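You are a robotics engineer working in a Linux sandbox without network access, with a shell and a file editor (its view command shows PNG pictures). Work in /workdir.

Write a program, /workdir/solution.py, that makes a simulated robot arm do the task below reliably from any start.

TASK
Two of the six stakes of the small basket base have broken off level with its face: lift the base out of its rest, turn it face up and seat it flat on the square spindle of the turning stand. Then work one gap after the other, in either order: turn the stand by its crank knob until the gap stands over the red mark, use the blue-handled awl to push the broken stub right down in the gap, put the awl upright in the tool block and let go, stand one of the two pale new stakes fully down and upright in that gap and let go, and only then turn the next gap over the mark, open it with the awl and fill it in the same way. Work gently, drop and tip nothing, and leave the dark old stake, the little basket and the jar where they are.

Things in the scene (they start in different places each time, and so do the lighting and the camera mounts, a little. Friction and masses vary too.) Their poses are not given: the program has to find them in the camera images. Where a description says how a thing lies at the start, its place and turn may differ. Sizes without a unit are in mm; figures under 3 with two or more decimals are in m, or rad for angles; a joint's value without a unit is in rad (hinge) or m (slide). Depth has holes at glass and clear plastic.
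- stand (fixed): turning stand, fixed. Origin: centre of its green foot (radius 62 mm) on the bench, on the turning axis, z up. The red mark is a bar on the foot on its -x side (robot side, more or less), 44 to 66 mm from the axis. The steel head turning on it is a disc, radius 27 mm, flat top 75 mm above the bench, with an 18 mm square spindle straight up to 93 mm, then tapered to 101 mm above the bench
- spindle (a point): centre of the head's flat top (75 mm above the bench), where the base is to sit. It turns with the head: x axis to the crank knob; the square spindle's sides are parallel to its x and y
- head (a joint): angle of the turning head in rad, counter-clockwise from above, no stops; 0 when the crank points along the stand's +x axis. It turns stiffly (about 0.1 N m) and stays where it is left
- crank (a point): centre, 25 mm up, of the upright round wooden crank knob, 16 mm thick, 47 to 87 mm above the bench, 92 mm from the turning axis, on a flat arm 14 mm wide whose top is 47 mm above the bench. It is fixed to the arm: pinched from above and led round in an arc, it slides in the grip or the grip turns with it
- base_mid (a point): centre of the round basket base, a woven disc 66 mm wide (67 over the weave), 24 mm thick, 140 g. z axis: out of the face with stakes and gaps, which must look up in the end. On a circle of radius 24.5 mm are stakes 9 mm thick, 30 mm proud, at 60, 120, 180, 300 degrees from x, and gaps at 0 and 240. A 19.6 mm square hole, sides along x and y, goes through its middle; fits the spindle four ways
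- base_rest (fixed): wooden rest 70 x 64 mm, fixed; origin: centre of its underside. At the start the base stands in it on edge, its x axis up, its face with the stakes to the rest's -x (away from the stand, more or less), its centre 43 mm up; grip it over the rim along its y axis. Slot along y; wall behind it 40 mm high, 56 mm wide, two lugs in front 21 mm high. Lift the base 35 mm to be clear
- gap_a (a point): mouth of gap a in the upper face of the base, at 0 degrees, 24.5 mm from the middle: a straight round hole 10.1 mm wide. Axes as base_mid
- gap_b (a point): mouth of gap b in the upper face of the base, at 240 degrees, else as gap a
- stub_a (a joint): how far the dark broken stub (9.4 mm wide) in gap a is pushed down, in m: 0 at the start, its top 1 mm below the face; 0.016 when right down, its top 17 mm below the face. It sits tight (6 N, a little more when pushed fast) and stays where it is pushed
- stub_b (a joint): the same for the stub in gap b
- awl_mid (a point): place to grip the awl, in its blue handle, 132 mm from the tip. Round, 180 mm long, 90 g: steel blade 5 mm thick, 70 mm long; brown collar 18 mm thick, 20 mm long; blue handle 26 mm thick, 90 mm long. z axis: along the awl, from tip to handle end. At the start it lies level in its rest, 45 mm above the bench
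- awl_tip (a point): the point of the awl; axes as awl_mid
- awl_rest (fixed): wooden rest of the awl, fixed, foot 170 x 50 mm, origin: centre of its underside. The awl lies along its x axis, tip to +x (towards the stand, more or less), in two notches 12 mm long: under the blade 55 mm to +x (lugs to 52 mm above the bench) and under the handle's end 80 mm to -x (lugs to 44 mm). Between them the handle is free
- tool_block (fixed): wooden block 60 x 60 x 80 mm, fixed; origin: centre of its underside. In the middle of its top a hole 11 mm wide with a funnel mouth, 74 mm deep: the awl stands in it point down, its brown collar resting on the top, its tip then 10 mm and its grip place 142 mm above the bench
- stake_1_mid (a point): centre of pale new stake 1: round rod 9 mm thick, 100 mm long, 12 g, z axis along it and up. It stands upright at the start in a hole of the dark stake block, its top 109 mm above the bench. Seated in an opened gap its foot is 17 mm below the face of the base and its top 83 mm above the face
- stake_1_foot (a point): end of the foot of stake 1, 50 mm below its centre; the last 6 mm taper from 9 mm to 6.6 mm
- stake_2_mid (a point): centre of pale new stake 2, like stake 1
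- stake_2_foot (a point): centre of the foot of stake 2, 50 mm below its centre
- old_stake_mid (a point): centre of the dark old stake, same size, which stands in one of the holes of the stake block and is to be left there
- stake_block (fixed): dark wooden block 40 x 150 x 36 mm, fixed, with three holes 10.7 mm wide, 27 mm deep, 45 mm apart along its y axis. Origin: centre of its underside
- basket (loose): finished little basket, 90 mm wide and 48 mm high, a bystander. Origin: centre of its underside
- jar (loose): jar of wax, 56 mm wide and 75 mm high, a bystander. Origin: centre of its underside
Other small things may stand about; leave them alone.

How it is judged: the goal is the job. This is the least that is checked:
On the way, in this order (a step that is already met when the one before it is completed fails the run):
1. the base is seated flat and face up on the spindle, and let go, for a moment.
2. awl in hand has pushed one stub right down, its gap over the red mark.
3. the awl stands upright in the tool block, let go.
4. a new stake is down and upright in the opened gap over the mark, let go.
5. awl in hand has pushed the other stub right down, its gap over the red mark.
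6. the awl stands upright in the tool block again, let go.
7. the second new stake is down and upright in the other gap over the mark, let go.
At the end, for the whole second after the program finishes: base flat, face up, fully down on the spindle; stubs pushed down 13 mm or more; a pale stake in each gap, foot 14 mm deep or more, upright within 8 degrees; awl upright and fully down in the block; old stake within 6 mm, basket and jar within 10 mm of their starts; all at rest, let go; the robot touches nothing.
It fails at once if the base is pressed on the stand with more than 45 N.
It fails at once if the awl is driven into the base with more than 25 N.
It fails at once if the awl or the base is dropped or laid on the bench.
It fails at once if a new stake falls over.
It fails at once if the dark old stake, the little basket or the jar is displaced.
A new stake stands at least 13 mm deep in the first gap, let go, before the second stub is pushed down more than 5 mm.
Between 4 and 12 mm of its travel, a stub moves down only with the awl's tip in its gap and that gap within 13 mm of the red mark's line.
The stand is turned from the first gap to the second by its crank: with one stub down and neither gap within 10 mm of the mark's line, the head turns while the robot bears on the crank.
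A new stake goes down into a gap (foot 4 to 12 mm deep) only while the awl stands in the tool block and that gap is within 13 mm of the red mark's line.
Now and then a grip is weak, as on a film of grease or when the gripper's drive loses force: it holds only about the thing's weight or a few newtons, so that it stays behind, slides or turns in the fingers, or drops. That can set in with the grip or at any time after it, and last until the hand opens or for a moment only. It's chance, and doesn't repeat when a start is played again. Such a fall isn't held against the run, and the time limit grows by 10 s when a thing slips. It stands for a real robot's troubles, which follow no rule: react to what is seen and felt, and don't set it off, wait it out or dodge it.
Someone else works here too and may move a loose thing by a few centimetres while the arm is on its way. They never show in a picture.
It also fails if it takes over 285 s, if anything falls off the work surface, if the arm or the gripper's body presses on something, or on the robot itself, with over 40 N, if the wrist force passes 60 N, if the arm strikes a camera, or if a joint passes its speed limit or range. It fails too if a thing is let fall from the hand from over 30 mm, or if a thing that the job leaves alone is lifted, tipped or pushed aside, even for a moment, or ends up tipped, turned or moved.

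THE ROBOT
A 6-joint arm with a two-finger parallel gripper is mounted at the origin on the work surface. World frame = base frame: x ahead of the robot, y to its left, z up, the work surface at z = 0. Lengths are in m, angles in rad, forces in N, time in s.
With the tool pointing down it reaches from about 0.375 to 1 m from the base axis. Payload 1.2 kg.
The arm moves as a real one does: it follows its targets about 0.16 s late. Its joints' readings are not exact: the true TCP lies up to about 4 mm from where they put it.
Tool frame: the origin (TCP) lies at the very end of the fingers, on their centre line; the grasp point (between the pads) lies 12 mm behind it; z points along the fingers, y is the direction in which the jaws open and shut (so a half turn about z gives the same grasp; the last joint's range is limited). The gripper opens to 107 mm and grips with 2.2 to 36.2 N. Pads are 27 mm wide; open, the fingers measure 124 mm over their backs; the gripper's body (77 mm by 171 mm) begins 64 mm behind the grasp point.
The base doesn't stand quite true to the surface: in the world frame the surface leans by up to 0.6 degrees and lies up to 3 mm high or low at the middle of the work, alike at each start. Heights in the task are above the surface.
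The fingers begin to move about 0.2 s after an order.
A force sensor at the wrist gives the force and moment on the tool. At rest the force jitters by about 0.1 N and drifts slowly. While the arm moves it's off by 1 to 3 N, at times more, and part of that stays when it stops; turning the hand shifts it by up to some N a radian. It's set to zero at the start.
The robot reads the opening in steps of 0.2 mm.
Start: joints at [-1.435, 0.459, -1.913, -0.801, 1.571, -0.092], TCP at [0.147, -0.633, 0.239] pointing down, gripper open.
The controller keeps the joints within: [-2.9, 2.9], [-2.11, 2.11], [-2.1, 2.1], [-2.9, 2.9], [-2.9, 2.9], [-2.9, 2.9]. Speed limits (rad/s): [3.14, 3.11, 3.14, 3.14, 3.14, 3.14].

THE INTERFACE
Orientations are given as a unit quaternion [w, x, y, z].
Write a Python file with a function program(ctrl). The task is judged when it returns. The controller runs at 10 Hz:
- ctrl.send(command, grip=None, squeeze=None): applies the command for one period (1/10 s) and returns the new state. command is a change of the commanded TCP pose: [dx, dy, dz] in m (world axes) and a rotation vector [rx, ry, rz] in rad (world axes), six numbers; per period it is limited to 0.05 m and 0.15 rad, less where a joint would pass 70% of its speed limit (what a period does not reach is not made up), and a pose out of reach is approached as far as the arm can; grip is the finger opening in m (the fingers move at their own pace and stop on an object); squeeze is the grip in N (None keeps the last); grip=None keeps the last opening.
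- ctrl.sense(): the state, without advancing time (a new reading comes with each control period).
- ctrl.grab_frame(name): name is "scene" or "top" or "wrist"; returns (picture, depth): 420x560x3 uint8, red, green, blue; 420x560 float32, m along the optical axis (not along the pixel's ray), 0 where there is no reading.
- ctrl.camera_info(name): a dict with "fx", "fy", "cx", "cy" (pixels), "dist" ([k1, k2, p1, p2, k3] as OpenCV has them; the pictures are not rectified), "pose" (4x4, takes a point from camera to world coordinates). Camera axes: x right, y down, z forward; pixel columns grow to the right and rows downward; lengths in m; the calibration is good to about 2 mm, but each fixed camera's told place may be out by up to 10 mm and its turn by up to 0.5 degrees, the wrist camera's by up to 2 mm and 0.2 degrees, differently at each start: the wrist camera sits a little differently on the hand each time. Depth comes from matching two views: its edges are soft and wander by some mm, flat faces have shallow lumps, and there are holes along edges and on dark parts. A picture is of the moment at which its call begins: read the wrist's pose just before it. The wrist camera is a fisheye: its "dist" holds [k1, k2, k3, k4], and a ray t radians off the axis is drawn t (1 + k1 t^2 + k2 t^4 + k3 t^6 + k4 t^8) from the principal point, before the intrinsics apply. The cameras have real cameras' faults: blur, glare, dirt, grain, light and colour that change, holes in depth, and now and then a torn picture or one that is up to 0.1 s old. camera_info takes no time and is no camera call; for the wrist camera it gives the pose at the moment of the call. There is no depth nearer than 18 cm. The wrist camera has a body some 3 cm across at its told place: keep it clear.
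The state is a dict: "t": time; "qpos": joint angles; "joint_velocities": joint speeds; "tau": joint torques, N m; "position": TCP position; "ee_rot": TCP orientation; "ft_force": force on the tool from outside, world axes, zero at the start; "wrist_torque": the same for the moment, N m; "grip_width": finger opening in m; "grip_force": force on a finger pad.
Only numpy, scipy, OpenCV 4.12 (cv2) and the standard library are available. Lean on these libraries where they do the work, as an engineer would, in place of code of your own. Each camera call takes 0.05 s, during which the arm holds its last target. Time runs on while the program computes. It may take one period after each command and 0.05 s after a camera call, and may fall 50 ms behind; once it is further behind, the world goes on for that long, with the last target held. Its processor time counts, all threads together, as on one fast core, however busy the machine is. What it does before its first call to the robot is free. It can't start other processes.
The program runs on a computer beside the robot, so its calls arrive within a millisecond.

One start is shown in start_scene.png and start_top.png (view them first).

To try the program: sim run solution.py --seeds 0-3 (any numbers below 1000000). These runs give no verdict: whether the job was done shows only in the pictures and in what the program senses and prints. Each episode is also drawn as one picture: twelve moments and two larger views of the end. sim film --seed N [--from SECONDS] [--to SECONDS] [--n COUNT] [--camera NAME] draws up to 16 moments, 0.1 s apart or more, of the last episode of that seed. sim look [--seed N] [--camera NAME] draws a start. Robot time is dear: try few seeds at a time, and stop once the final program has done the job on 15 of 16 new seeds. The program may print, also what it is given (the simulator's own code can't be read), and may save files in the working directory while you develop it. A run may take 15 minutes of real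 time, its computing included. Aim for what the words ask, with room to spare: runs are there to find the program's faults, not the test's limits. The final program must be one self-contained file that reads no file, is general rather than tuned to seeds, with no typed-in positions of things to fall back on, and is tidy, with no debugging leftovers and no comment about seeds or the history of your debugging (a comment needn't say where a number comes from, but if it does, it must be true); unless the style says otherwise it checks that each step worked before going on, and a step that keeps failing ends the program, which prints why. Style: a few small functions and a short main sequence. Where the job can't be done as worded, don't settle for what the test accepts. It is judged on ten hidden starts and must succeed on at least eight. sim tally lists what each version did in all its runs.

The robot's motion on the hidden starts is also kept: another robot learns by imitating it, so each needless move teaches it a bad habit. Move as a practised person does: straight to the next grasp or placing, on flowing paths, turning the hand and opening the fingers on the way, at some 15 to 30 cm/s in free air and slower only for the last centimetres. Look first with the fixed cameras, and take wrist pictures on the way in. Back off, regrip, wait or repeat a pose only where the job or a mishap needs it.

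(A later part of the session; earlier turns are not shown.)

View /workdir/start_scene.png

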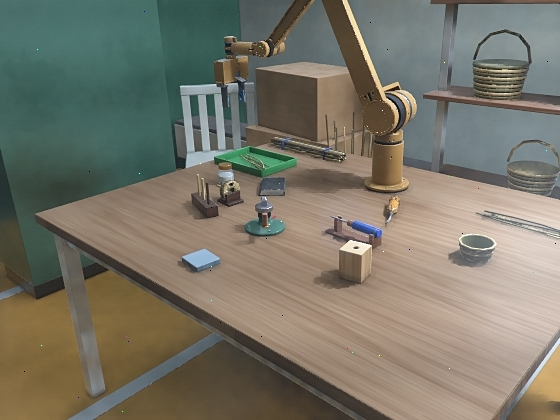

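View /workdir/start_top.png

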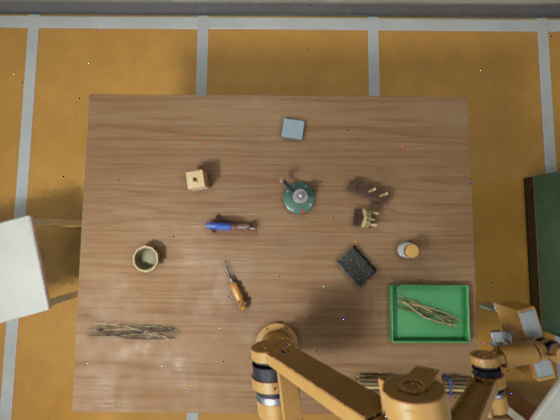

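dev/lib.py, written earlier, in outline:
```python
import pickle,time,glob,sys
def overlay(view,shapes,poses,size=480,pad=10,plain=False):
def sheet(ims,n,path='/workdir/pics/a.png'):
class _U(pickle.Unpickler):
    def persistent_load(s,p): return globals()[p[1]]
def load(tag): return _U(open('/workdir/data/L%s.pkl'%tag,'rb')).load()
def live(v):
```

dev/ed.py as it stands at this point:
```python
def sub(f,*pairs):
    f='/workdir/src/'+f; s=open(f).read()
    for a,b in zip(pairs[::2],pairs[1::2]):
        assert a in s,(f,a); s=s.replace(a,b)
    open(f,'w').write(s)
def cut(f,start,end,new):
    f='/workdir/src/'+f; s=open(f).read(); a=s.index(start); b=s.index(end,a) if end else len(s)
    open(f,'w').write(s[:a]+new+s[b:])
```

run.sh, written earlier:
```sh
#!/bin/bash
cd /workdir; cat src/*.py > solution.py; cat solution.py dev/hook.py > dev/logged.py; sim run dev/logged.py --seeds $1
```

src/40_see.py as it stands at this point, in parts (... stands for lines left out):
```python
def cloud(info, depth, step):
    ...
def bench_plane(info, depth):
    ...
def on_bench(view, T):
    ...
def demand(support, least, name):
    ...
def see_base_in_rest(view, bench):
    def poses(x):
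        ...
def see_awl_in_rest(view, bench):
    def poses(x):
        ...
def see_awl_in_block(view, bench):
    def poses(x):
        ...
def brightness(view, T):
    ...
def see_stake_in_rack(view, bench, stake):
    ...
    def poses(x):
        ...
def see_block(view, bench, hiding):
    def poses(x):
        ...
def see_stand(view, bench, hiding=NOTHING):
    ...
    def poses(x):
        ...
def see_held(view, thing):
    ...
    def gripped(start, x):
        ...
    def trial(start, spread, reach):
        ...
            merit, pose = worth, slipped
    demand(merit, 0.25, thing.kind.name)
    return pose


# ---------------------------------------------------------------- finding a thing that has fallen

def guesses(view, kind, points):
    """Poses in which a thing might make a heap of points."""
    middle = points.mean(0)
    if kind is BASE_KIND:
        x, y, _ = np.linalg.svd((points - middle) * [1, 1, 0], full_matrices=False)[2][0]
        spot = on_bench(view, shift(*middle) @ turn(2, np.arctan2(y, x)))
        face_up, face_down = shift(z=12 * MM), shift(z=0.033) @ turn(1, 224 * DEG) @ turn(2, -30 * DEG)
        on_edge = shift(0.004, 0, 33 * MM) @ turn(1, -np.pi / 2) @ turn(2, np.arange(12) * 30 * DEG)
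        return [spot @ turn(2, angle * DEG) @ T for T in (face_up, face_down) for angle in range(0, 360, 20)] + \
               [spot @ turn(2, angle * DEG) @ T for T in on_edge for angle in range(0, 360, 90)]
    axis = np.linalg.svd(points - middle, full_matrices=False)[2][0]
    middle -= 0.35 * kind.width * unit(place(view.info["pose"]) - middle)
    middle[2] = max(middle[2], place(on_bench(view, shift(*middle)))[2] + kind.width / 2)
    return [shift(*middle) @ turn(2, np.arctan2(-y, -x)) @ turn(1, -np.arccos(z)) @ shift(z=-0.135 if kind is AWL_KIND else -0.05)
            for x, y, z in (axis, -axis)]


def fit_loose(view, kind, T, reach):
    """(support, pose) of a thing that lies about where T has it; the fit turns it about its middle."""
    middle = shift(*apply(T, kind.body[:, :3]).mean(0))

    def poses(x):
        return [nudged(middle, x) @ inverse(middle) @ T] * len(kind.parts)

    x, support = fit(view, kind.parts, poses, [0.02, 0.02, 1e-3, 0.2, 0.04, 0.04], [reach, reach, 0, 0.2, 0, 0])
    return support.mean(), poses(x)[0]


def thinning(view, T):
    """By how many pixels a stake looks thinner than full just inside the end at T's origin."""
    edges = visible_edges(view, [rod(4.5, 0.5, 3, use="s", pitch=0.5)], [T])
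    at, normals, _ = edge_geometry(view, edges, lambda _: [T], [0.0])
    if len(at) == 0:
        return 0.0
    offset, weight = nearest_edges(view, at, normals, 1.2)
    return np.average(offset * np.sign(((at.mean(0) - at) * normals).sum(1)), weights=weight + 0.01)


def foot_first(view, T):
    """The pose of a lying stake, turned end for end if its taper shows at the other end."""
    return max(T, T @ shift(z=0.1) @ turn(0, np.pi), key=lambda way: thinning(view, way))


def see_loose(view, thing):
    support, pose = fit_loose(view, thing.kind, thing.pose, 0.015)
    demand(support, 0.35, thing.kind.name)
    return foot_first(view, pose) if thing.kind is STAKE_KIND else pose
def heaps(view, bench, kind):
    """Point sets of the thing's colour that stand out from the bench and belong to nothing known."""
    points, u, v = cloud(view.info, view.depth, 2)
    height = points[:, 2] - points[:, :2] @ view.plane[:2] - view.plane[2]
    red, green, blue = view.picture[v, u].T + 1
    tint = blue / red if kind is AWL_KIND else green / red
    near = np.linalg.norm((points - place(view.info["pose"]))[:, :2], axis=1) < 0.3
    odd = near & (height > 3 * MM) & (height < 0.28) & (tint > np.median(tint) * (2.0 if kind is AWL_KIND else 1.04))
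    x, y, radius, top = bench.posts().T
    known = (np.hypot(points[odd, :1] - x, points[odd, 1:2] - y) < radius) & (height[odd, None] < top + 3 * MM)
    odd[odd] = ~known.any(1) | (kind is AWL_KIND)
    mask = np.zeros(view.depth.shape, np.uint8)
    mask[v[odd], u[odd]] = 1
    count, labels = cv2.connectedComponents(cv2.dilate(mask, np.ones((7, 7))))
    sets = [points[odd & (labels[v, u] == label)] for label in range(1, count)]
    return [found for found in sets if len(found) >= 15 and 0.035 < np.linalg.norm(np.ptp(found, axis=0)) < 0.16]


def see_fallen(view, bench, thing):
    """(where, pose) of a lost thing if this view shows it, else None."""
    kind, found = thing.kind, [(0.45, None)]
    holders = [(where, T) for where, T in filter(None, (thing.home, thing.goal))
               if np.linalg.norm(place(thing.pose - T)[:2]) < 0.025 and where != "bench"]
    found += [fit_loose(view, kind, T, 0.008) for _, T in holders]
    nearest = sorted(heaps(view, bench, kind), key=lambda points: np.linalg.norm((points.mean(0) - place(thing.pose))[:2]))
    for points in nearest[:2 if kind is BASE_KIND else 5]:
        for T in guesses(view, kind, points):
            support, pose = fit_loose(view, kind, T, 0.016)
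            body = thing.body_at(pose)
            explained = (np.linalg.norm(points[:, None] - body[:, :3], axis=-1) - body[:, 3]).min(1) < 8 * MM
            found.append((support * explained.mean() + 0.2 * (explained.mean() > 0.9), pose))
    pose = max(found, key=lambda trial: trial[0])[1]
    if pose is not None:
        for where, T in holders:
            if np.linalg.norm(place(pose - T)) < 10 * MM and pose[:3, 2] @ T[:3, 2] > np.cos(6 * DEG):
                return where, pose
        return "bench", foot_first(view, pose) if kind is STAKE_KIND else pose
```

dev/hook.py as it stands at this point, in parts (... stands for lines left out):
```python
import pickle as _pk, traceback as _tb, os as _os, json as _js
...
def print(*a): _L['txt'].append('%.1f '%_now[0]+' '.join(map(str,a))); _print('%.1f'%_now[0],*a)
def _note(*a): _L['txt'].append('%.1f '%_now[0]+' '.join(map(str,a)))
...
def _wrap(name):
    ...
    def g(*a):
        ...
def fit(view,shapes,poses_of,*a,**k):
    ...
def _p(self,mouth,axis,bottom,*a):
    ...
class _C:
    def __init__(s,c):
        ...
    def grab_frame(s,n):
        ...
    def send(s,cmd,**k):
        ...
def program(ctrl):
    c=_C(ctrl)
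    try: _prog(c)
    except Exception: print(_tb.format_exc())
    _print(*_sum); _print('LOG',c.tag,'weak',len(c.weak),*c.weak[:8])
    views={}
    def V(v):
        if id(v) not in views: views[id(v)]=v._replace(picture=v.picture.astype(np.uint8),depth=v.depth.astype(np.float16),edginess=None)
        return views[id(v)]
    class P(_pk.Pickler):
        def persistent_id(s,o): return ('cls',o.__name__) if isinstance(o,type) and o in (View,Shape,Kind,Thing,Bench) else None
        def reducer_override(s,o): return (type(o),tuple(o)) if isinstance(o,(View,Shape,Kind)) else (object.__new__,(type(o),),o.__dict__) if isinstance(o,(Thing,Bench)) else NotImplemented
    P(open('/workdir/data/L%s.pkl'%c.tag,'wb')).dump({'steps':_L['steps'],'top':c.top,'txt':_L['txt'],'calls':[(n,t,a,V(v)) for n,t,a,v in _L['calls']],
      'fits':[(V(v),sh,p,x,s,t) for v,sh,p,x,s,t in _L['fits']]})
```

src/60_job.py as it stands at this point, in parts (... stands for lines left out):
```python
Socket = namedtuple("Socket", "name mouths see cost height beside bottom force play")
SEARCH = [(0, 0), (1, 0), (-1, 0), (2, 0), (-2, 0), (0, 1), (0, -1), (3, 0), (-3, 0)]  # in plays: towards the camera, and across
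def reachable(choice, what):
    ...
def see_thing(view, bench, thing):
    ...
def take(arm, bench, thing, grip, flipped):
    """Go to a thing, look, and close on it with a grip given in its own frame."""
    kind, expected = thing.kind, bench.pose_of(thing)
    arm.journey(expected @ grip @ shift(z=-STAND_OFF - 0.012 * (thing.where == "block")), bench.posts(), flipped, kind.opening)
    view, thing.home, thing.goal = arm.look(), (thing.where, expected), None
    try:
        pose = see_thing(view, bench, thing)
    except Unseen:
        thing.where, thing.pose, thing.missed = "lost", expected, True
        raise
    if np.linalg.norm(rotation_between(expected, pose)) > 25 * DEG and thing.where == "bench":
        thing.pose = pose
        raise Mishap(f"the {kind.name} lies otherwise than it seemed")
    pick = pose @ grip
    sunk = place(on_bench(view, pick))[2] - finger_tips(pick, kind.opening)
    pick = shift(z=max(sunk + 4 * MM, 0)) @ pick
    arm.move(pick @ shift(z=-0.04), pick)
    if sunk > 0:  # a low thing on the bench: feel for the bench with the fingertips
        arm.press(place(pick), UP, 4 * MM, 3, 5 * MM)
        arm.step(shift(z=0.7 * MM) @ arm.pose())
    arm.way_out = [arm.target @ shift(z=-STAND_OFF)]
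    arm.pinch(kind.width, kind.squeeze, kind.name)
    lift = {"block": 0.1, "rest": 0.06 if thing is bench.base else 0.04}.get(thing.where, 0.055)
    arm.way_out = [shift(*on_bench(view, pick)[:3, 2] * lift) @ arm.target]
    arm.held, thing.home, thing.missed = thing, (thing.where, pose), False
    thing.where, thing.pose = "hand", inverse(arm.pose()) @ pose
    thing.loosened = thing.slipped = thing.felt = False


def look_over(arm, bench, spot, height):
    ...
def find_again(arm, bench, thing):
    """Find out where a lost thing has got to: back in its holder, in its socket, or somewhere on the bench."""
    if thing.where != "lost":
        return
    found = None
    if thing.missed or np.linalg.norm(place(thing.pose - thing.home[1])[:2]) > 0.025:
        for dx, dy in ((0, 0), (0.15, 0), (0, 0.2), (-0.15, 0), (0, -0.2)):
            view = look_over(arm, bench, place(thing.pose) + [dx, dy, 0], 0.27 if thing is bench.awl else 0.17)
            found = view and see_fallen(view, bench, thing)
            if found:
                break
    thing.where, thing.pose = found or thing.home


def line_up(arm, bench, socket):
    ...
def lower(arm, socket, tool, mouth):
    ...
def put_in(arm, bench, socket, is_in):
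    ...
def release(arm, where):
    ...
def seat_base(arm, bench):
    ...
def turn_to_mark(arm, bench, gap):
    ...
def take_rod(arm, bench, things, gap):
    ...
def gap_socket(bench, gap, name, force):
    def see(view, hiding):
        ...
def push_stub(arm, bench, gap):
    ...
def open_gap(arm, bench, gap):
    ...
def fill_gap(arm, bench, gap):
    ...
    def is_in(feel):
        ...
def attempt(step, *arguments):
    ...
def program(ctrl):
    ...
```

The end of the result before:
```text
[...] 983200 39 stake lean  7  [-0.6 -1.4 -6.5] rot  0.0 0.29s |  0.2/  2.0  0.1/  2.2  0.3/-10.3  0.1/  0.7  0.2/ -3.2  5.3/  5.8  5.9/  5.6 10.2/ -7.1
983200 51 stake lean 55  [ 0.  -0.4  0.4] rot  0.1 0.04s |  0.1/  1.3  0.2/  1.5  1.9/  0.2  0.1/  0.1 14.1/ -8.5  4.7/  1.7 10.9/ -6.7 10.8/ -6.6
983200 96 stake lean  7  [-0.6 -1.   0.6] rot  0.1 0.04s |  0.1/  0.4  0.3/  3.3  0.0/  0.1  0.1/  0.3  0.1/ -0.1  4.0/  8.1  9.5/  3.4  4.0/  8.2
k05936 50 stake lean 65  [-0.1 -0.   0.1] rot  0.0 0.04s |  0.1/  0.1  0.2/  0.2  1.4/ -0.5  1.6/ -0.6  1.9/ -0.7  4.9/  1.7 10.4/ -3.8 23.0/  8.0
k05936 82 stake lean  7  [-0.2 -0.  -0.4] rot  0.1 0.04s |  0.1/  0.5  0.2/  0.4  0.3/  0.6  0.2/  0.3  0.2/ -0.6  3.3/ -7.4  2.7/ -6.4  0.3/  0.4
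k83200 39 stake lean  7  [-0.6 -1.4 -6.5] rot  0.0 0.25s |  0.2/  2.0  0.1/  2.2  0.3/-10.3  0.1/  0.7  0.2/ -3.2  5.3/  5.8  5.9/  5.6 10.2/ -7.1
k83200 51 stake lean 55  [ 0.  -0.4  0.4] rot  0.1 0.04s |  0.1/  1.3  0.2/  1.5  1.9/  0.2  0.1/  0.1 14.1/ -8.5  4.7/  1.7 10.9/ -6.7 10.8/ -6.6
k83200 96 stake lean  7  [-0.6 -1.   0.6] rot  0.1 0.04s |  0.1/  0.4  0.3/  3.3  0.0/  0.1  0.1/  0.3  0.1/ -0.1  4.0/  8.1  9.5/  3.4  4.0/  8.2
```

```bash
cd /workdir/dev; export OMP_NUM_THREADS=1; python - <<'E'
from lib import *
ims=[]
for tag in ('k83200','k05936'):
  d=load(tag)
  for name,t,a,v in d['calls']:
    if name in('see_loose',):
      v=live(v); a=rekind(a); P=see_loose(v,*a)
      for Q in (P,P@shift(z=.1)@turn(0,np.pi)):
        sh=[rod(4.5,0,14,use='sb',pitch=1)]; ims+=[overlay(v,sh,[Q],450,pad=4),overlay(v,sh,[Q],450,pad=4,plain=True)]
sheet(ims,4)
E
```

View /workdir/pics/a.png

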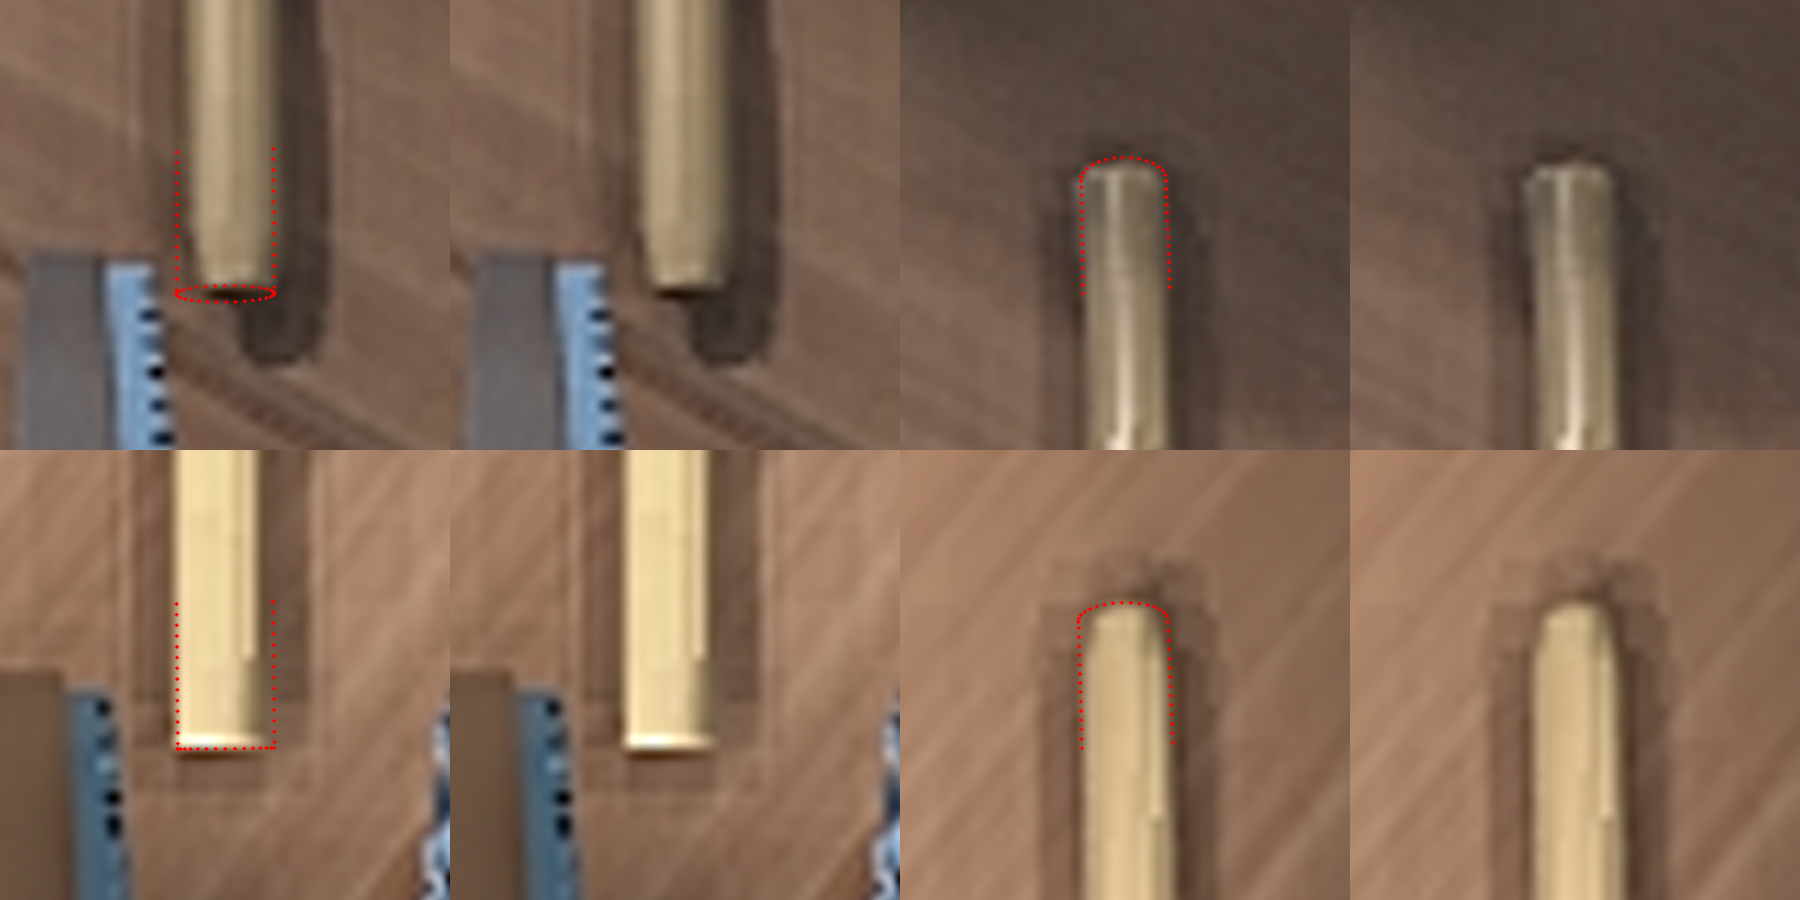

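```bash
cd /workdir/dev; export OMP_NUM_THREADS=1; python - <<'E'
from ed import *
cut('40_see.py','def thinning(','def foot_first(','''def thinning(view, T):
    """By how many pixels a stake narrows, on both sides, towards the end at T's origin."""
    axis = T[:3, 2]
    side = unit(np.cross(axis, place(view.info["pose"] - T)))
    narrowing = []
    for outward in (side, -side):
        points = place(T) + 4.4 * MM * outward + np.array([1, 1.5, 2, 2.5, 7, 8, 9, 10])[:, None] * MM * axis
        at = project(view.info, points)
        offset, _ = nearest_edges(view, at, unit(at - project(view.info, points - MM * outward)), 1.2)
        narrowing.append(offset[4:].mean() - offset[:4].mean())
    return min(narrowing)


''')
from lib import *
for tag in ('k83200','k05936'):
  d=load(tag)
  for name,t,a,v in d['calls']:
    if name in('see_fallen','see_loose'):
      v=live(v); a=rekind(a); P=see_fallen(v,*a)[1] if name=='see_fallen' else see_loose(v,*a); print(tag,name,place(P),thinning(v,P),thinning(v,P@shift(z=.1)@turn(0,np.pi)))
E
cd ..; rm dev/inject.json; dev/run.sh 13-16
```

```text
k83200 see_fallen [ 0.51 -0.11 -0.  ] 0.1747450060211122 -0.32685712492093444
k83200 see_loose [ 0.51 -0.11 -0.  ] -0.6322567018214613 -0.64129270426929
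k05936 see_fallen [ 0.62 -0.17 -0.  ] 0.2600483004935086 -0.11289257556200027
k05936 see_loose [ 0.62 -0.17 -0.01] 0.09729988512117416 -0.04588676802814007
seed 13: ran (78.59 s, 1.14 s of it while the program computed)
  peaks (forces smoothed over 0.04 s; joint_speed as a share of its limit): {'wrist_N': 17.53, 'joint_speed': 0.45}
  printed:
    77.3 Both gaps are filled.
    [base_in_rest x2] [held x4] base:26.8/26.6(5,17N) [held x10] awl:18.0/0.8(1,16N) [held x10] awl:69.2/69.2(2,9N) [held x3] stake:17.5/17.4(1,8N) [held x10] awl:19.0/1.9(1,15N) [held x10] awl:70.6/70.5(2,11N) [held x3] stake:17.8/17.7(1,7N)
    LOG 117446 weak 0
seed 14: ran (71.36 s, 1.16 s of it while the program computed)
  peaks (forces smoothed over 0.04 s; joint_speed as a share of its limit): {'wrist_N': 14.74, 'joint_speed': 0.44}
  printed:
    70.1 Both gaps are filled.
    [base_in_rest x2] [held x4] base:25.6/25.6(3,15N) [held x10] awl:17.9/0.8(3,15N) [held x10] awl:69.4/69.4(4,12N) [held x3] stake:17.7/17.7(2,8N) [held x10] awl:18.7/1.8(1,13N) [held x10] awl:69.7/69.7(3,12N) [held x3] stake:18.2/18.0(1,10N)
    LOG 747571 weak 0
seed 15: ran (76.78 s, 1.12 s of it while the program computed)
  peaks (forces smoothed over 0.04 s; joint_speed as a share of its limit): {'wrist_N': 16.05, 'joint_speed': 0.52}
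  printed:
    75.5 Both gaps are filled.
    [base_in_rest x2] [held x4] base:25.2/25.2(5,18N) [held x10] awl:17.5/-0.0(1,16N) [held x10] awl:68.4/68.4(2,10N) [held x3] stake:16.8/16.7(3,10N) [held x10] awl:22.3/1.2(1,15N) [held x10] awl:69.2/69.2(3,11N) [held x3] stake:16.8/16.7(1,8N)
    LOG 655346 weak 2 69.3:6.7N/7.8 69.4:0.9N/8.0
seed 16: ran (78.93 s, 1.18 s of it while the program computed)
  peaks (forces smoothed over 0.04 s; joint_speed as a share of its limit): {'wrist_N': 15.96, 'joint_speed': 0.45}
  printed:
    77.6 Both gaps are filled.
    [base_in_rest x2] [held x4] base:26.0/25.8(6,17N) [held x10] awl:17.7/0.6(2,17N) [held x10] awl:69.1/69.1(4,14N) [held x3] stake:17.5/17.4(1,12N) [held x10] awl:18.5/1.1(1,17N) [held x10] awl:69.8/69.8(2,13N) [held x3] stake:17.7/17.6(1,10N)
    LOG 490118 weak 0
seed 13 drawn, picture: /workdir/pics/film_82_13.png
seed 14 drawn, picture: /workdir/pics/film_82_14.png
seed 15 drawn, picture: /workdir/pics/film_82_15.png
seed 16 drawn, picture: /workdir/pics/film_82_16.png
4 run
```

```bash
cd /workdir/dev; export OMP_NUM_THREADS=1; python - <<'E'
from ed import *
cut('40_see.py','def thinning(','def foot_first(','''def end_width(view, T):
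    """Width of a stake at the end at T's origin, as a share of its width further in, judged by its tint."""
    side = unit(np.cross(T[:3, 2], place(view.info["pose"] - T)))
    along, across = np.meshgrid([1.5, 2, 2.5, 3, 7, 8, 9, 10], np.arange(-8, 8.1, 0.5), indexing="ij")
    at = project(view.info, place(T) + (along[..., None] * T[:3, 2] + across[..., None] * side) * MM).astype(np.float32)
    colour = cv2.remap(view.picture, at[..., 0], at[..., 1], cv2.INTER_LINEAR) + 1
    tint = colour[..., 1] / colour[..., 0]
    width = (tint - tint[:, [0, 1, -2, -1]].mean()).sum(1)
    return width[:4].sum() / width[4:].sum()


''')
sub('40_see.py','max(T, T @ shift(z=0.1) @ turn(0, np.pi), key=lambda way: thinning(view, way))','min(T, T @ shift(z=0.1) @ turn(0, np.pi), key=lambda way: end_width(view, way))')
from lib import *
for tag in ('k83200','k05936'):
  d=load(tag)
  for name,t,a,v in d['calls']:
    if name in('see_fallen','see_loose'):
      v=live(v); a=rekind(a); P=see_fallen(v,*a)[1] if name=='see_fallen' else see_loose(v,*a); print(tag,name,place(P),end_width(v,P),end_width(v,P@shift(z=.1)@turn(0,np.pi)))
E
```

```text
k83200 see_fallen [ 0.51 -0.11 -0.  ] 0.84851974 1.3627967
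k83200 see_loose [ 0.51 -0.11 -0.  ] -0.014874678 1.2286406
k05936 see_fallen [ 0.62 -0.17 -0.  ] 1.2110233 1.2972386
k05936 see_loose [ 0.62 -0.17 -0.01] 0.9263875 1.0370389
```

```bash
cd /workdir/dev; export OMP_NUM_THREADS=1; cat > t_clear.py <<'E'
from lib import *
for f in sorted(glob.glob('/workdir/data/L[0-9]*.pkl')):
    d=load(f[-10:-4]); b=[a for n,t,a,v in d['calls'] if n=='see_stand'][-1][0]; rekind([b])
    S=[s for _,_,s in d['steps']]; T=shift(*np.array([s['position'] for s in S]).T); T[:,:3,:3]=Rotation.from_quat([s['ee_rot'] for s in S],scalar_first=True).as_matrix()
    fl=np.array([s['qpos'][4]<0 for s in S]); four=np.where(fl[:,None,None],solve(stance_of(T,True))[2],solve(stance_of(T,False))[2])
    out=[]
    for o in b.others:
        if o[3]>.043:
            p=[o-[0,0,.015,0]]; g=np.minimum(np.minimum(gap_to(p,T,HAND,False),gap_to(p,four,FOREARM_END,False)),gap_to(p,T,finger_balls(.05),False))
            if g.min()<.2: out.append('h%.0f r%.0f:%.0f@%.0fs'%(o[3]*1e3,p[0][2]*1e3,g.min()*1e3,S[g.argmin()]['t']))
    Q=np.array([s['qpos'] for s in S]); print(f[-10:-4],*out,'room %.2f'%joint_room(Q).min(),'flips',abs(np.diff(fl*1)).sum(), 'mark off',[round(b.off_mark(g)/DEG,1) for g in GAP_ANGLES])
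E
python t_clear.py
```

```text
056923 h44 r53:146@21s h80 r38:50@3s room 0.10 flips 1 mark off [np.float64(0.0), np.float64(120.0)]
117446 h80 r39:72@2s room 0.08 flips 1 mark off [np.float64(-1.5), np.float64(118.5)]
173386 h81 r42:24@5s room 0.11 flips 1 mark off [np.float64(-0.8), np.float64(119.2)]
224507 h80 r42:40@3s room 0.10 flips 0 mark off [np.float64(3.2), np.float64(123.2)]
405936 h80 r42:42@7s room 0.10 flips 1 mark off [np.float64(0.3), np.float64(120.3)]
436655 h43 r52:71@23s h81 r39:44@3s room 0.10 flips 1 mark off [np.float64(-118.4), np.float64(1.6)]
490118 h81 r41:28@7s room 0.13 flips 1 mark off [np.float64(-120.5), np.float64(-0.5)]
655346 h79 r42:53@4s room 0.02 flips 0 mark off [np.float64(1.2), np.float64(121.2)]
682869 h80 r39:51@2s room 0.10 flips 0 mark off [np.float64(-118.1), np.float64(1.9)]
747571 h81 r42:31@5s room 0.10 flips 0 mark off [np.float64(1.4), np.float64(121.4)]
877125 h44 r52:65@24s h79 r42:51@2s room 0.06 flips 1 mark off [np.float64(-119.5), np.float64(0.5)]
983200 h81 r39:72@2s room 0.07 flips 2 mark off [np.float64(1.5), np.float64(121.5)]
```

```bash
cd /workdir; export OMP_NUM_THREADS=1; python - <<'E'
import sys; sys.path.insert(0,'dev')
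from lib import *
for tag in ('117446','747571'):
    d=load(tag); S=d['steps']; C=[i+1 for i,((_,k,s),(_,k0,_)) in enumerate(zip(S[1:],S)) if k.get('grip')==0 and k0.get('grip')!=0]
    ts=np.array([s['t'] for _,_,s in S])
    for l in d['txt']:
        if 'press' in l:
            i=abs(ts-float(l.split()[0])).argmin(); n=sum(c<=i for c in C); print(tag,l,'closing',n,'tick',i-C[n-1]+1)
E
python - <<'E'
s=open('/workdir/dev/hook.py').read()
s=s.replace("    _print(*_sum);","""    try:
        h0=bench_maps(type('R',(),{'grab_frame':lambda s,n,it=iter(c.top[:3]):next(it)[1:],'camera_info':lambda s,n:c.top[0][0]})())[0]; h1=bench_maps(ctrl)[0]
        A,B=np.array(other_things(h0)),np.array(other_things(h1)); A=A[(A[:,3]>.04)&(A[:,2]<.075)&(abs(A[:,1])>.3)]
        _sum.append('moved:'+','.join('%.0f'%(np.linalg.norm(B[:,:2]-a[:2],axis=1).min()*1e3)+'(h%.0f)'%(a[3]*1e3) for a in A))
    except Exception as e: _print(e)
    _print(*[x for x in _sum if x not in ('[base_in_rest x2]','[held x4]','[held x10]','[held x3]')]);""")
open('/workdir/dev/hook.py','w').write(s)
E
```

```text
117446 11.7 press base:26.8/26.6(5,17N) closing 1 tick 66
117446 30.4 press awl:18.0/0.8(1,16N) closing 3 tick 57
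117446 36.2 press awl:69.2/69.2(2,9N) closing 3 tick 112
117446 45.5 press stake:17.5/17.4(1,8N) closing 4 tick 54
117446 60.5 press awl:19.0/1.9(1,15N) closing 6 tick 57
117446 66.3 press awl:70.6/70.5(2,11N) closing 6 tick 112
117446 76.0 press stake:17.8/17.7(1,7N) closing 7 tick 52
747571 11.4 press base:25.6/25.6(3,15N) closing 1 tick 64
747571 22.0 press awl:17.9/0.8(3,15N) closing 2 tick 57
747571 27.9 press awl:69.4/69.4(4,12N) closing 2 tick 113
747571 37.5 press stake:17.7/17.7(2,8N) closing 3 tick 54
747571 53.8 press awl:18.7/1.8(1,13N) closing 5 tick 57
747571 59.5 press awl:69.7/69.7(3,12N) closing 5 tick 111
747571 68.8 press stake:18.2/18.0(1,10N) closing 6 tick 52
```

```bash
cd /workdir; echo '{"117446":[[3,57,67,"grip",0.029]],"747571":[[2,100,108,"grip",0.029],[3,47,50,"grip",0.013]]}' > dev/inject.json; dev/run.sh 13-14; rm dev/inject.json
```

```text
seed 13: ran (74.18 s, 1.23 s of it while the program computed)
  peaks (forces smoothed over 0.04 s; joint_speed as a share of its limit): {'wrist_N': 17.53, 'joint_speed': 0.47}
  printed:
    31.7 open_gap: the awl slipped out of the fingers
    37.1 open_gap: the wrist camera does not show the awl where it should be
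    48.9 open_gap: the wrist camera does not show the awl where it should be
    60.7 open_gap: the wrist camera does not show the awl where it should be
    72.5 open_gap: the wrist camera does not show the awl where it should be
    72.5 Stopped: open_gap keeps failing: the wrist camera does not show the awl where it should be
    base:26.8/26.6(5,17N) awl:18.0/0.8(1,15N) [fallen x4] [fallen x2] [fallen x2] [fallen x4] [fallen x4] [fallen x2] [fallen x2] [fallen x4] [fallen x4] [fallen x2] [fallen x2] [fallen x2] [fallen x4] moved:0(h42),6(h80)
    LOG 117446 weak 19 30.6:0.0N/28.6 30.7:0.0N/28.9 30.8:0.0N/29.1 30.9:0.0N/29.1 31.0:0.0N/29.1 31.1:0.0N/29.1 31.2:0.0N/29.1 31.3:0.0N/29.1
seed 14: ran (71.23 s, 1.27 s of it while the program computed)
  peaks (forces smoothed over 0.04 s; joint_speed as a share of its limit): {'wrist_N': 15.44, 'joint_speed': 0.44}
  printed:
    69.7 Both gaps are filled.
    base:25.6/25.5(3,15N) awl:17.8/0.7(3,16N) awl:67.0/67.0(3,13N) stake:16.1/16.1(1,8N) awl:18.8/1.8(1,15N) awl:69.8/69.7(3,11N) stake:18.0/17.9(1,8N) moved:4(h41),3(h81),28(h78)
    LOG 747571 weak 11 26.7:0.0N/28.6 26.8:0.0N/28.9 26.9:0.0N/29.1 27.0:0.0N/29.1 27.1:0.0N/29.1 27.2:0.0N/29.1 27.3:0.0N/29.1 27.4:0.0N/29.1
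seed 13 drawn, picture: /workdir/pics/film_84_13.png
seed 14 drawn, picture: /workdir/pics/film_84_14.png
2 run
```

```bash
cd /workdir/dev; export OMP_NUM_THREADS=1; sim film --seed 13 --from 30 --to 38 --n 12 >/dev/null; python - <<'E'
from lib import *
d=load('117446'); ims=[]
for name,t,a,v in [c for c in d['calls'] if c[0]=='see_fallen'][:4]:
    bench,th=rekind(a); v=live(v); print(t,place(th.pose)); ims.append(v.picture[...,::-1].astype(np.uint8))
    for p in heaps(v,bench,th.kind):
      print(len(p),p.mean(0)*1e3,np.ptp(p,axis=0)*1e3)
      for T in guesses(v,th.kind,p):
        s,P=fit_loose(v,th.kind,T,.016); print('   ',round(s,2),place(P)*1e3,P[:3,2]); ims.append(overlay(v,AWL_PARTS,[P]*3,420)); ims[-1]=cv2.copyMakeBorder(ims[-1],0,0,0,140,0)
sheet(ims,3)
E
```

View /workdir/pics/a.png

```text
33.5667 [0.64 0.15 0.16]
52 [548.96  58.62  12.44] [46.07 92.03 37.69]
    0.18 [611.19 -62.35  14.94] [-0.39  0.92 -0.03]
    0.38 [520.4  173.68   6.24] [ 0.33 -0.94  0.03]
128 [569.41  96.43 183.79] [23.47 28.1  40.47]
    0.24 [520.26  40.03  62.87] [0.26 0.49 0.83]
    0.28 [592.34 158.34 286.44] [-0.22 -0.52 -0.83]
38.6083 [0.59 0.16 0.29]
40.9583 [0.59 0.16 0.29]
139 [618.82  78.07  11.03] [87.66 75.07 16.94]
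    0.15 [488.78 122.63  14.75] [ 0.95 -0.32 -0.04]
    0.11 [730.22  49.78   4.74] [-0.97  0.25  0.03]
42.7083 [0.59 0.16 0.29]
219 [594.74  83.01  12.23] [111.25  87.96  50.47]
    0.13 [475.98  67.63  12.71] [ 1.    0.01 -0.02]
    0.1 [732.16  42.8    6.47] [-0.99  0.17  0.02]
```

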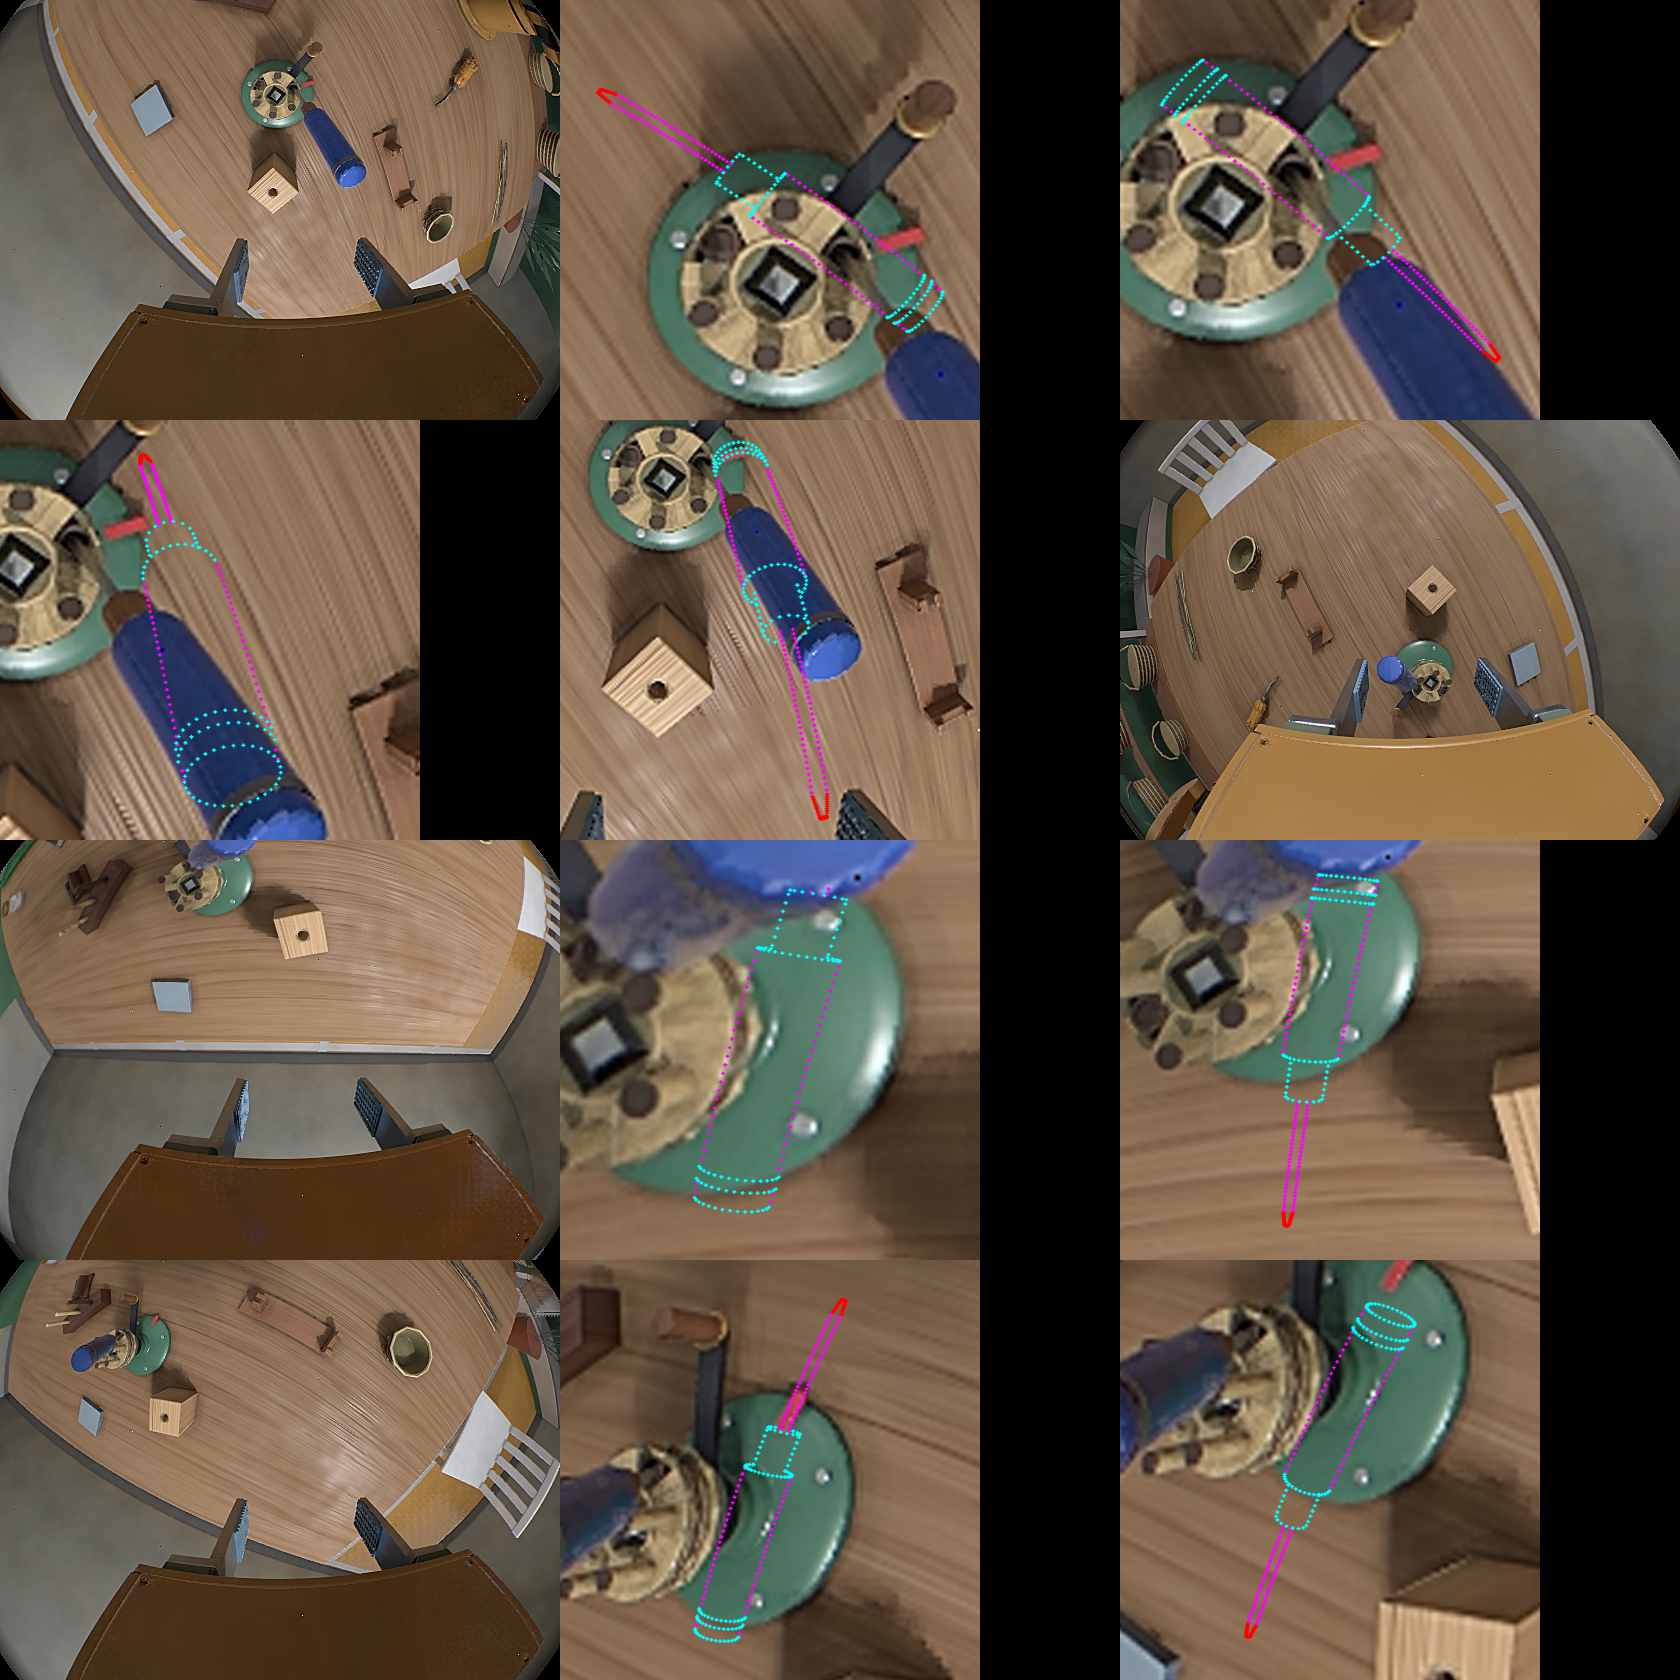

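```bash
cd /workdir/dev; export OMP_NUM_THREADS=1; python - <<'E'
from ed import *
cut('40_see.py','    axis = np.linalg.svd(points - middle','def fit_loose(','''    axis = np.linalg.svd(points - middle, full_matrices=False)[2][0]
    middle -= 0.35 * kind.width * unit(place(view.info["pose"]) - middle)
    middle[2] = max(middle[2], place(on_bench(view, shift(*middle)))[2] + kind.width / 2)
    rods = [(middle - way * (0.135 if kind is AWL_KIND else 0.05), way) for way in (axis, -axis)]
    if kind is AWL_KIND and middle[2] > FACE + 0.03:  # left leaning in a gap
        tip = place(bench.mouth(min(GAP_ANGLES, key=lambda gap: abs(bench.off_mark(gap))))) - 0.012 * UP
        way = unit(middle - tip)
        rods += [(tip + way * out, way) for out in (-0.004, 0.004, 0.012)]
    return [shift(*end) @ turn(2, np.arctan2(-y, -x)) @ turn(1, -np.arccos(z)) for end, (x, y, z) in rods]


''')
sub('40_see.py','def guesses(view, kind','def guesses(view, bench, kind','in guesses(view, kind','in guesses(view, bench, kind',
'tint = blue / red if','tint = blue / np.maximum(red, green) if')
sub('60_job.py','0.27 if thing is bench.awl','0.33 if thing is bench.awl',
'''    arm.way_out = [shift(*on_bench(view, pick)[:3, 2] * lift) @ arm.target]''','''    arm.way_out = [shift(*(pose if pose[2, 2] > 0.7 else on_bench(view, pick))[:3, 2] * lift) @ arm.target]''')
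from lib import *
d=load('117446')
for name,t,a,v in [c for c in d['calls'] if c[0]=='see_fallen'][:4]:
    bench,th=rekind(a); v=live(v); print(t,see_fallen(v,bench,th))
    for p in heaps(v,bench,th.kind):
      for T in guesses(v,bench,th.kind,p):
        s,P=fit_loose(v,th.kind,T,.016); print('   ',round(s,2),place(P)*1e3,P[:3,2])
E
cd ..; echo '{"117446":[[3,57,67,"grip",0.029]]}' > dev/inject.json; dev/run.sh 13; rm dev/inject.json
```

```text
33.5667 ('bench', array([[-0.04,  1.  ,  0.02,  0.57],
       [-0.93, -0.05,  0.37,  0.06],
       [ 0.37, -0.01,  0.93,  0.09],
       [ 0.  ,  0.  ,  0.  ,  1.  ]]))
    0.31 [519.42  34.67  64.72] [0.25 0.52 0.82]
    0.37 [591.33 168.   284.91] [-0.21 -0.55 -0.81]
    0.6 [565.79  61.06  80.28] [0.01 0.4  0.92]
    0.54 [566.17  60.59  87.98] [0.02 0.39 0.92]
    0.62 [566.23  61.79  94.32] [0.02 0.37 0.93]
38.6083 ('bench', array([[ 0.18,  0.97, -0.15,  0.59],
       [-0.75,  0.24,  0.61,  0.03],
       [ 0.63,  0.  ,  0.78,  0.12],
       [ 0.  ,  0.  ,  0.  ,  1.  ]]))
    0.29 [554.99 209.62 329.15] [ 0.11 -0.62 -0.78]
    0.53 [594.87  31.98 119.52] [-0.15  0.61  0.78]
    0.39 [564.7   62.78  79.52] [0.03 0.4  0.92]
    0.37 [564.45  67.85  86.25] [0.03 0.38 0.92]
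    0.34 [564.13  69.43  94.05] [0.04 0.4  0.92]
40.9583 None
42.7083 None
seed 13: ran (95.01 s, 1.21 s of it while the program computed)
  peaks (forces smoothed over 0.04 s; joint_speed as a share of its limit): {'wrist_N': 14.35, 'joint_speed': 0.45}
  printed:
    31.4 open_gap: the awl slipped out of the fingers
    50.8 fill_gap: the new stake slipped out of the fingers
    84.7 fill_gap: the new stake slipped out of the fingers
    93.5 Both gaps are filled.
    base:25.7/25.7(4,13N) awl:18.2/1.1(1,15N) [fallen x5] awl:69.1/69.1(1,8N) stake:17.4/17.3(2,10N) awl:19.1/1.9(1,15N) awl:70.5/70.5(2,10N) stake:18.5/18.4(1,10N) moved:2(h42),2(h80)
    LOG 117446 weak 38 30.3:0.0N/28.6 30.4:0.0N/28.9 30.5:0.0N/29.1 30.6:0.0N/29.1 30.7:0.0N/29.1 30.8:0.0N/29.1 30.9:0.0N/29.1 31.0:0.0N/29.1
seed 13 drawn, picture: /workdir/pics/film_85_13.png
1 run
```

```bash
cd /workdir/dev; export OMP_NUM_THREADS=1; python - <<'E'
from lib import *
d=load('747571'); top=d['top']
h0=bench_maps(type('R',(),{'grab_frame':lambda s,n,it=iter(top[:3]):next(it)[1:],'camera_info':lambda s,n:top[0][0]})())[0]
print(np.array(other_things(h0))*1e3); b=[a for n,t,a,v in d['calls'] if n=='see_stand'][-1][0]; print(b.others*1e3, place(b.base_rest), place(b.block))
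E
```

View /workdir/pics/film_85_13.png

```text
[[ 213.5   165.     23.06   34.63]
 [ 216.5  -414.     12.5    27.95]
 [ 218.   -540.     11.36   25.95]
 [ 287.   -286.5    75.76   31.44]
 [ 345.68  514.5    56.76   41.43]
 [ 372.5   481.5    17.73   35.68]
 [ 441.5  -511.5    56.79   81.15]
 [ 495.5   181.5   103.28   60.97]
 [ 521.   -347.04   59.56   77.53]
 [ 634.18  138.82   64.34   85.62]
 [ 660.49  -54.68   89.52   90.91]
 [ 627.5  -271.5    92.13   73.02]]
[[ 212.82  164.22   23.06   34.63]
 [ 215.82 -414.78   12.5    27.95]
 [ 217.32 -540.78   11.36   25.95]
 [ 286.32 -287.28   75.76   31.44]
 [ 344.99  513.72   56.76   41.43]
 [ 371.82  480.72   17.73   35.68]
 [ 440.82 -512.28   56.79   81.15]] [ 0.52 -0.34 -0.01] [ 0.63  0.12 -0.  ]
```

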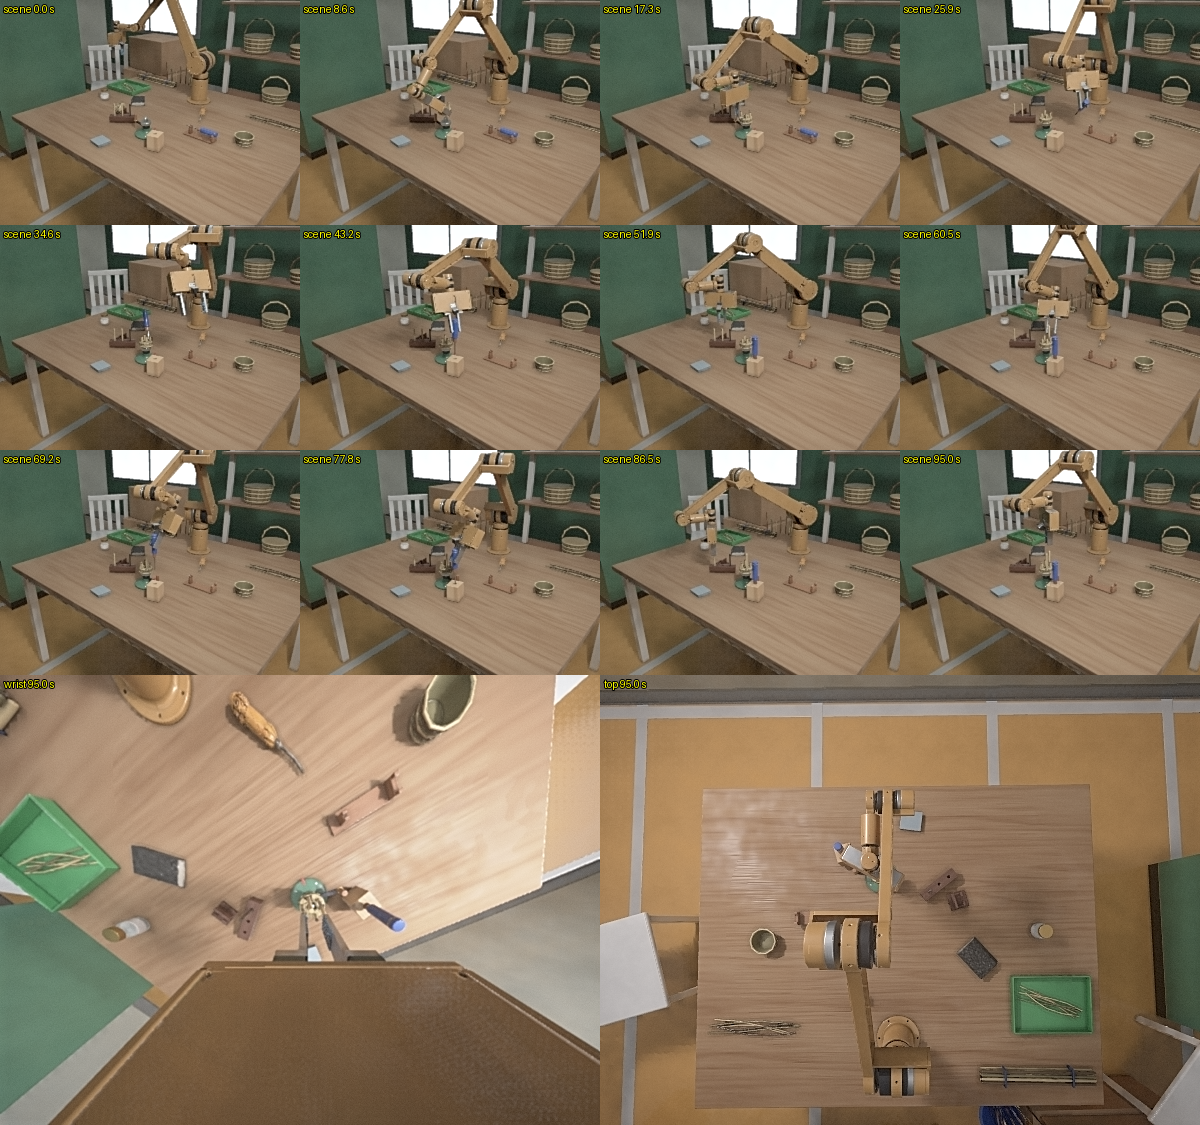

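```bash
cd /workdir/dev; export OMP_NUM_THREADS=1; cat t_survey.py; python - <<'E'
from lib import *
L=pickle.load(open('/workdir/data/layouts.pkl','rb'))
for s,l in enumerate(L):
    o=np.array(l[3]); print(s,[(int(r*1e3),int(t*1e3)) for x,y,r,t in o if y>.3],[(int(r*1e3),int(t*1e3)) for x,y,r,t in o if y<-.3 and t>.05])
E
```

```text
from lib import *
class C:
    def __init__(s,d): s.d=d; s.i=0
    def camera_info(s,n): return s.d[n][0][0]
    def grab_frame(s,n): s.i+=1; return s.d[n][s.i%3][1:]
L=[]
for f in [f'data/s{s}.pkl' for s in range(12)]+sorted(glob.glob('data/start_*.pkl')):
    d=pickle.load(open(f,'rb'))
    try: r=survey(C(d))
    except Failure as e: print(f,e); continue
    L.append(r)
pickle.dump(L,open('data/layouts.pkl','wb'))
0 [(57, 42)] [(58, 81)]
1 [(57, 42), (11, 31)] [(53, 79)]
2 [(57, 42), (11, 33)] [(56, 79)]
3 [(56, 42), (29, 34)] [(54, 79)]
4 [(64, 44), (15, 33)] [(54, 79)]
5 [(54, 42), (11, 34)] [(56, 81)]
6 [(66, 43)] [(56, 79)]
7 [(56, 42), (11, 32)] [(54, 80)]
8 [(66, 43), (11, 34), (13, 33), (17, 36)] [(57, 78)]
9 [(68, 44)] [(53, 79)]
10 [(58, 42)] [(56, 79)]
11 [(53, 41), (15, 34), (17, 37)] [(56, 81)]
12 [(56, 41), (19, 36)] [(54, 80)]
13 [(55, 41)] [(56, 78)]
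14 [(66, 43), (16, 39)] [(54, 80)]
15 [(56, 41), (17, 35)] [(56, 81)]
16 [(58, 42), (11, 34)] [(55, 80)]
17 [(56, 41)] [(56, 80)]
18 [(65, 43), (16, 35)] [(59, 78)]
19 [(69, 43)] [(57, 80)]
20 [(66, 43), (21, 38), (14, 36)] [(56, 79)]
21 [(56, 42), (26, 34)] [(52, 79)]
22 [(67, 43), (11, 32), (23, 39)] [(58, 79)]
23 [(64, 44), (13, 34), (23, 36)] [(54, 77)]
24 [(58, 42)] [(54, 79)]
25 [(54, 42), (13, 36), (12, 34)] [(52, 79)]
26 [(67, 43), (24, 38)] [(55, 80)]
27 [(58, 42)] [(55, 78)]
28 [(57, 42)] [(56, 79)]
29 [(67, 43), (22, 36)] [(51, 80)]
30 [(56, 42), (24, 36)] [(55, 80)]
31 [(54, 42), (39, 37)] [(54, 78)]
32 [(66, 44), (14, 37), (20, 37)] [(55, 78)]
33 [(55, 42), (12, 35)] [(56, 78)]
34 [(59, 41)] [(49, 77)]
35 [(58, 41), (19, 34)] [(54, 79)]
36 [(65, 43), (12, 31), (13, 34)] [(56, 80)]
37 [(67, 43), (11, 30)] [(55, 79)]
38 [(66, 43), (22, 37), (15, 35), (11, 26)] [(58, 80)]
39 [(56, 42), (25, 33)] [(56, 79)]
```

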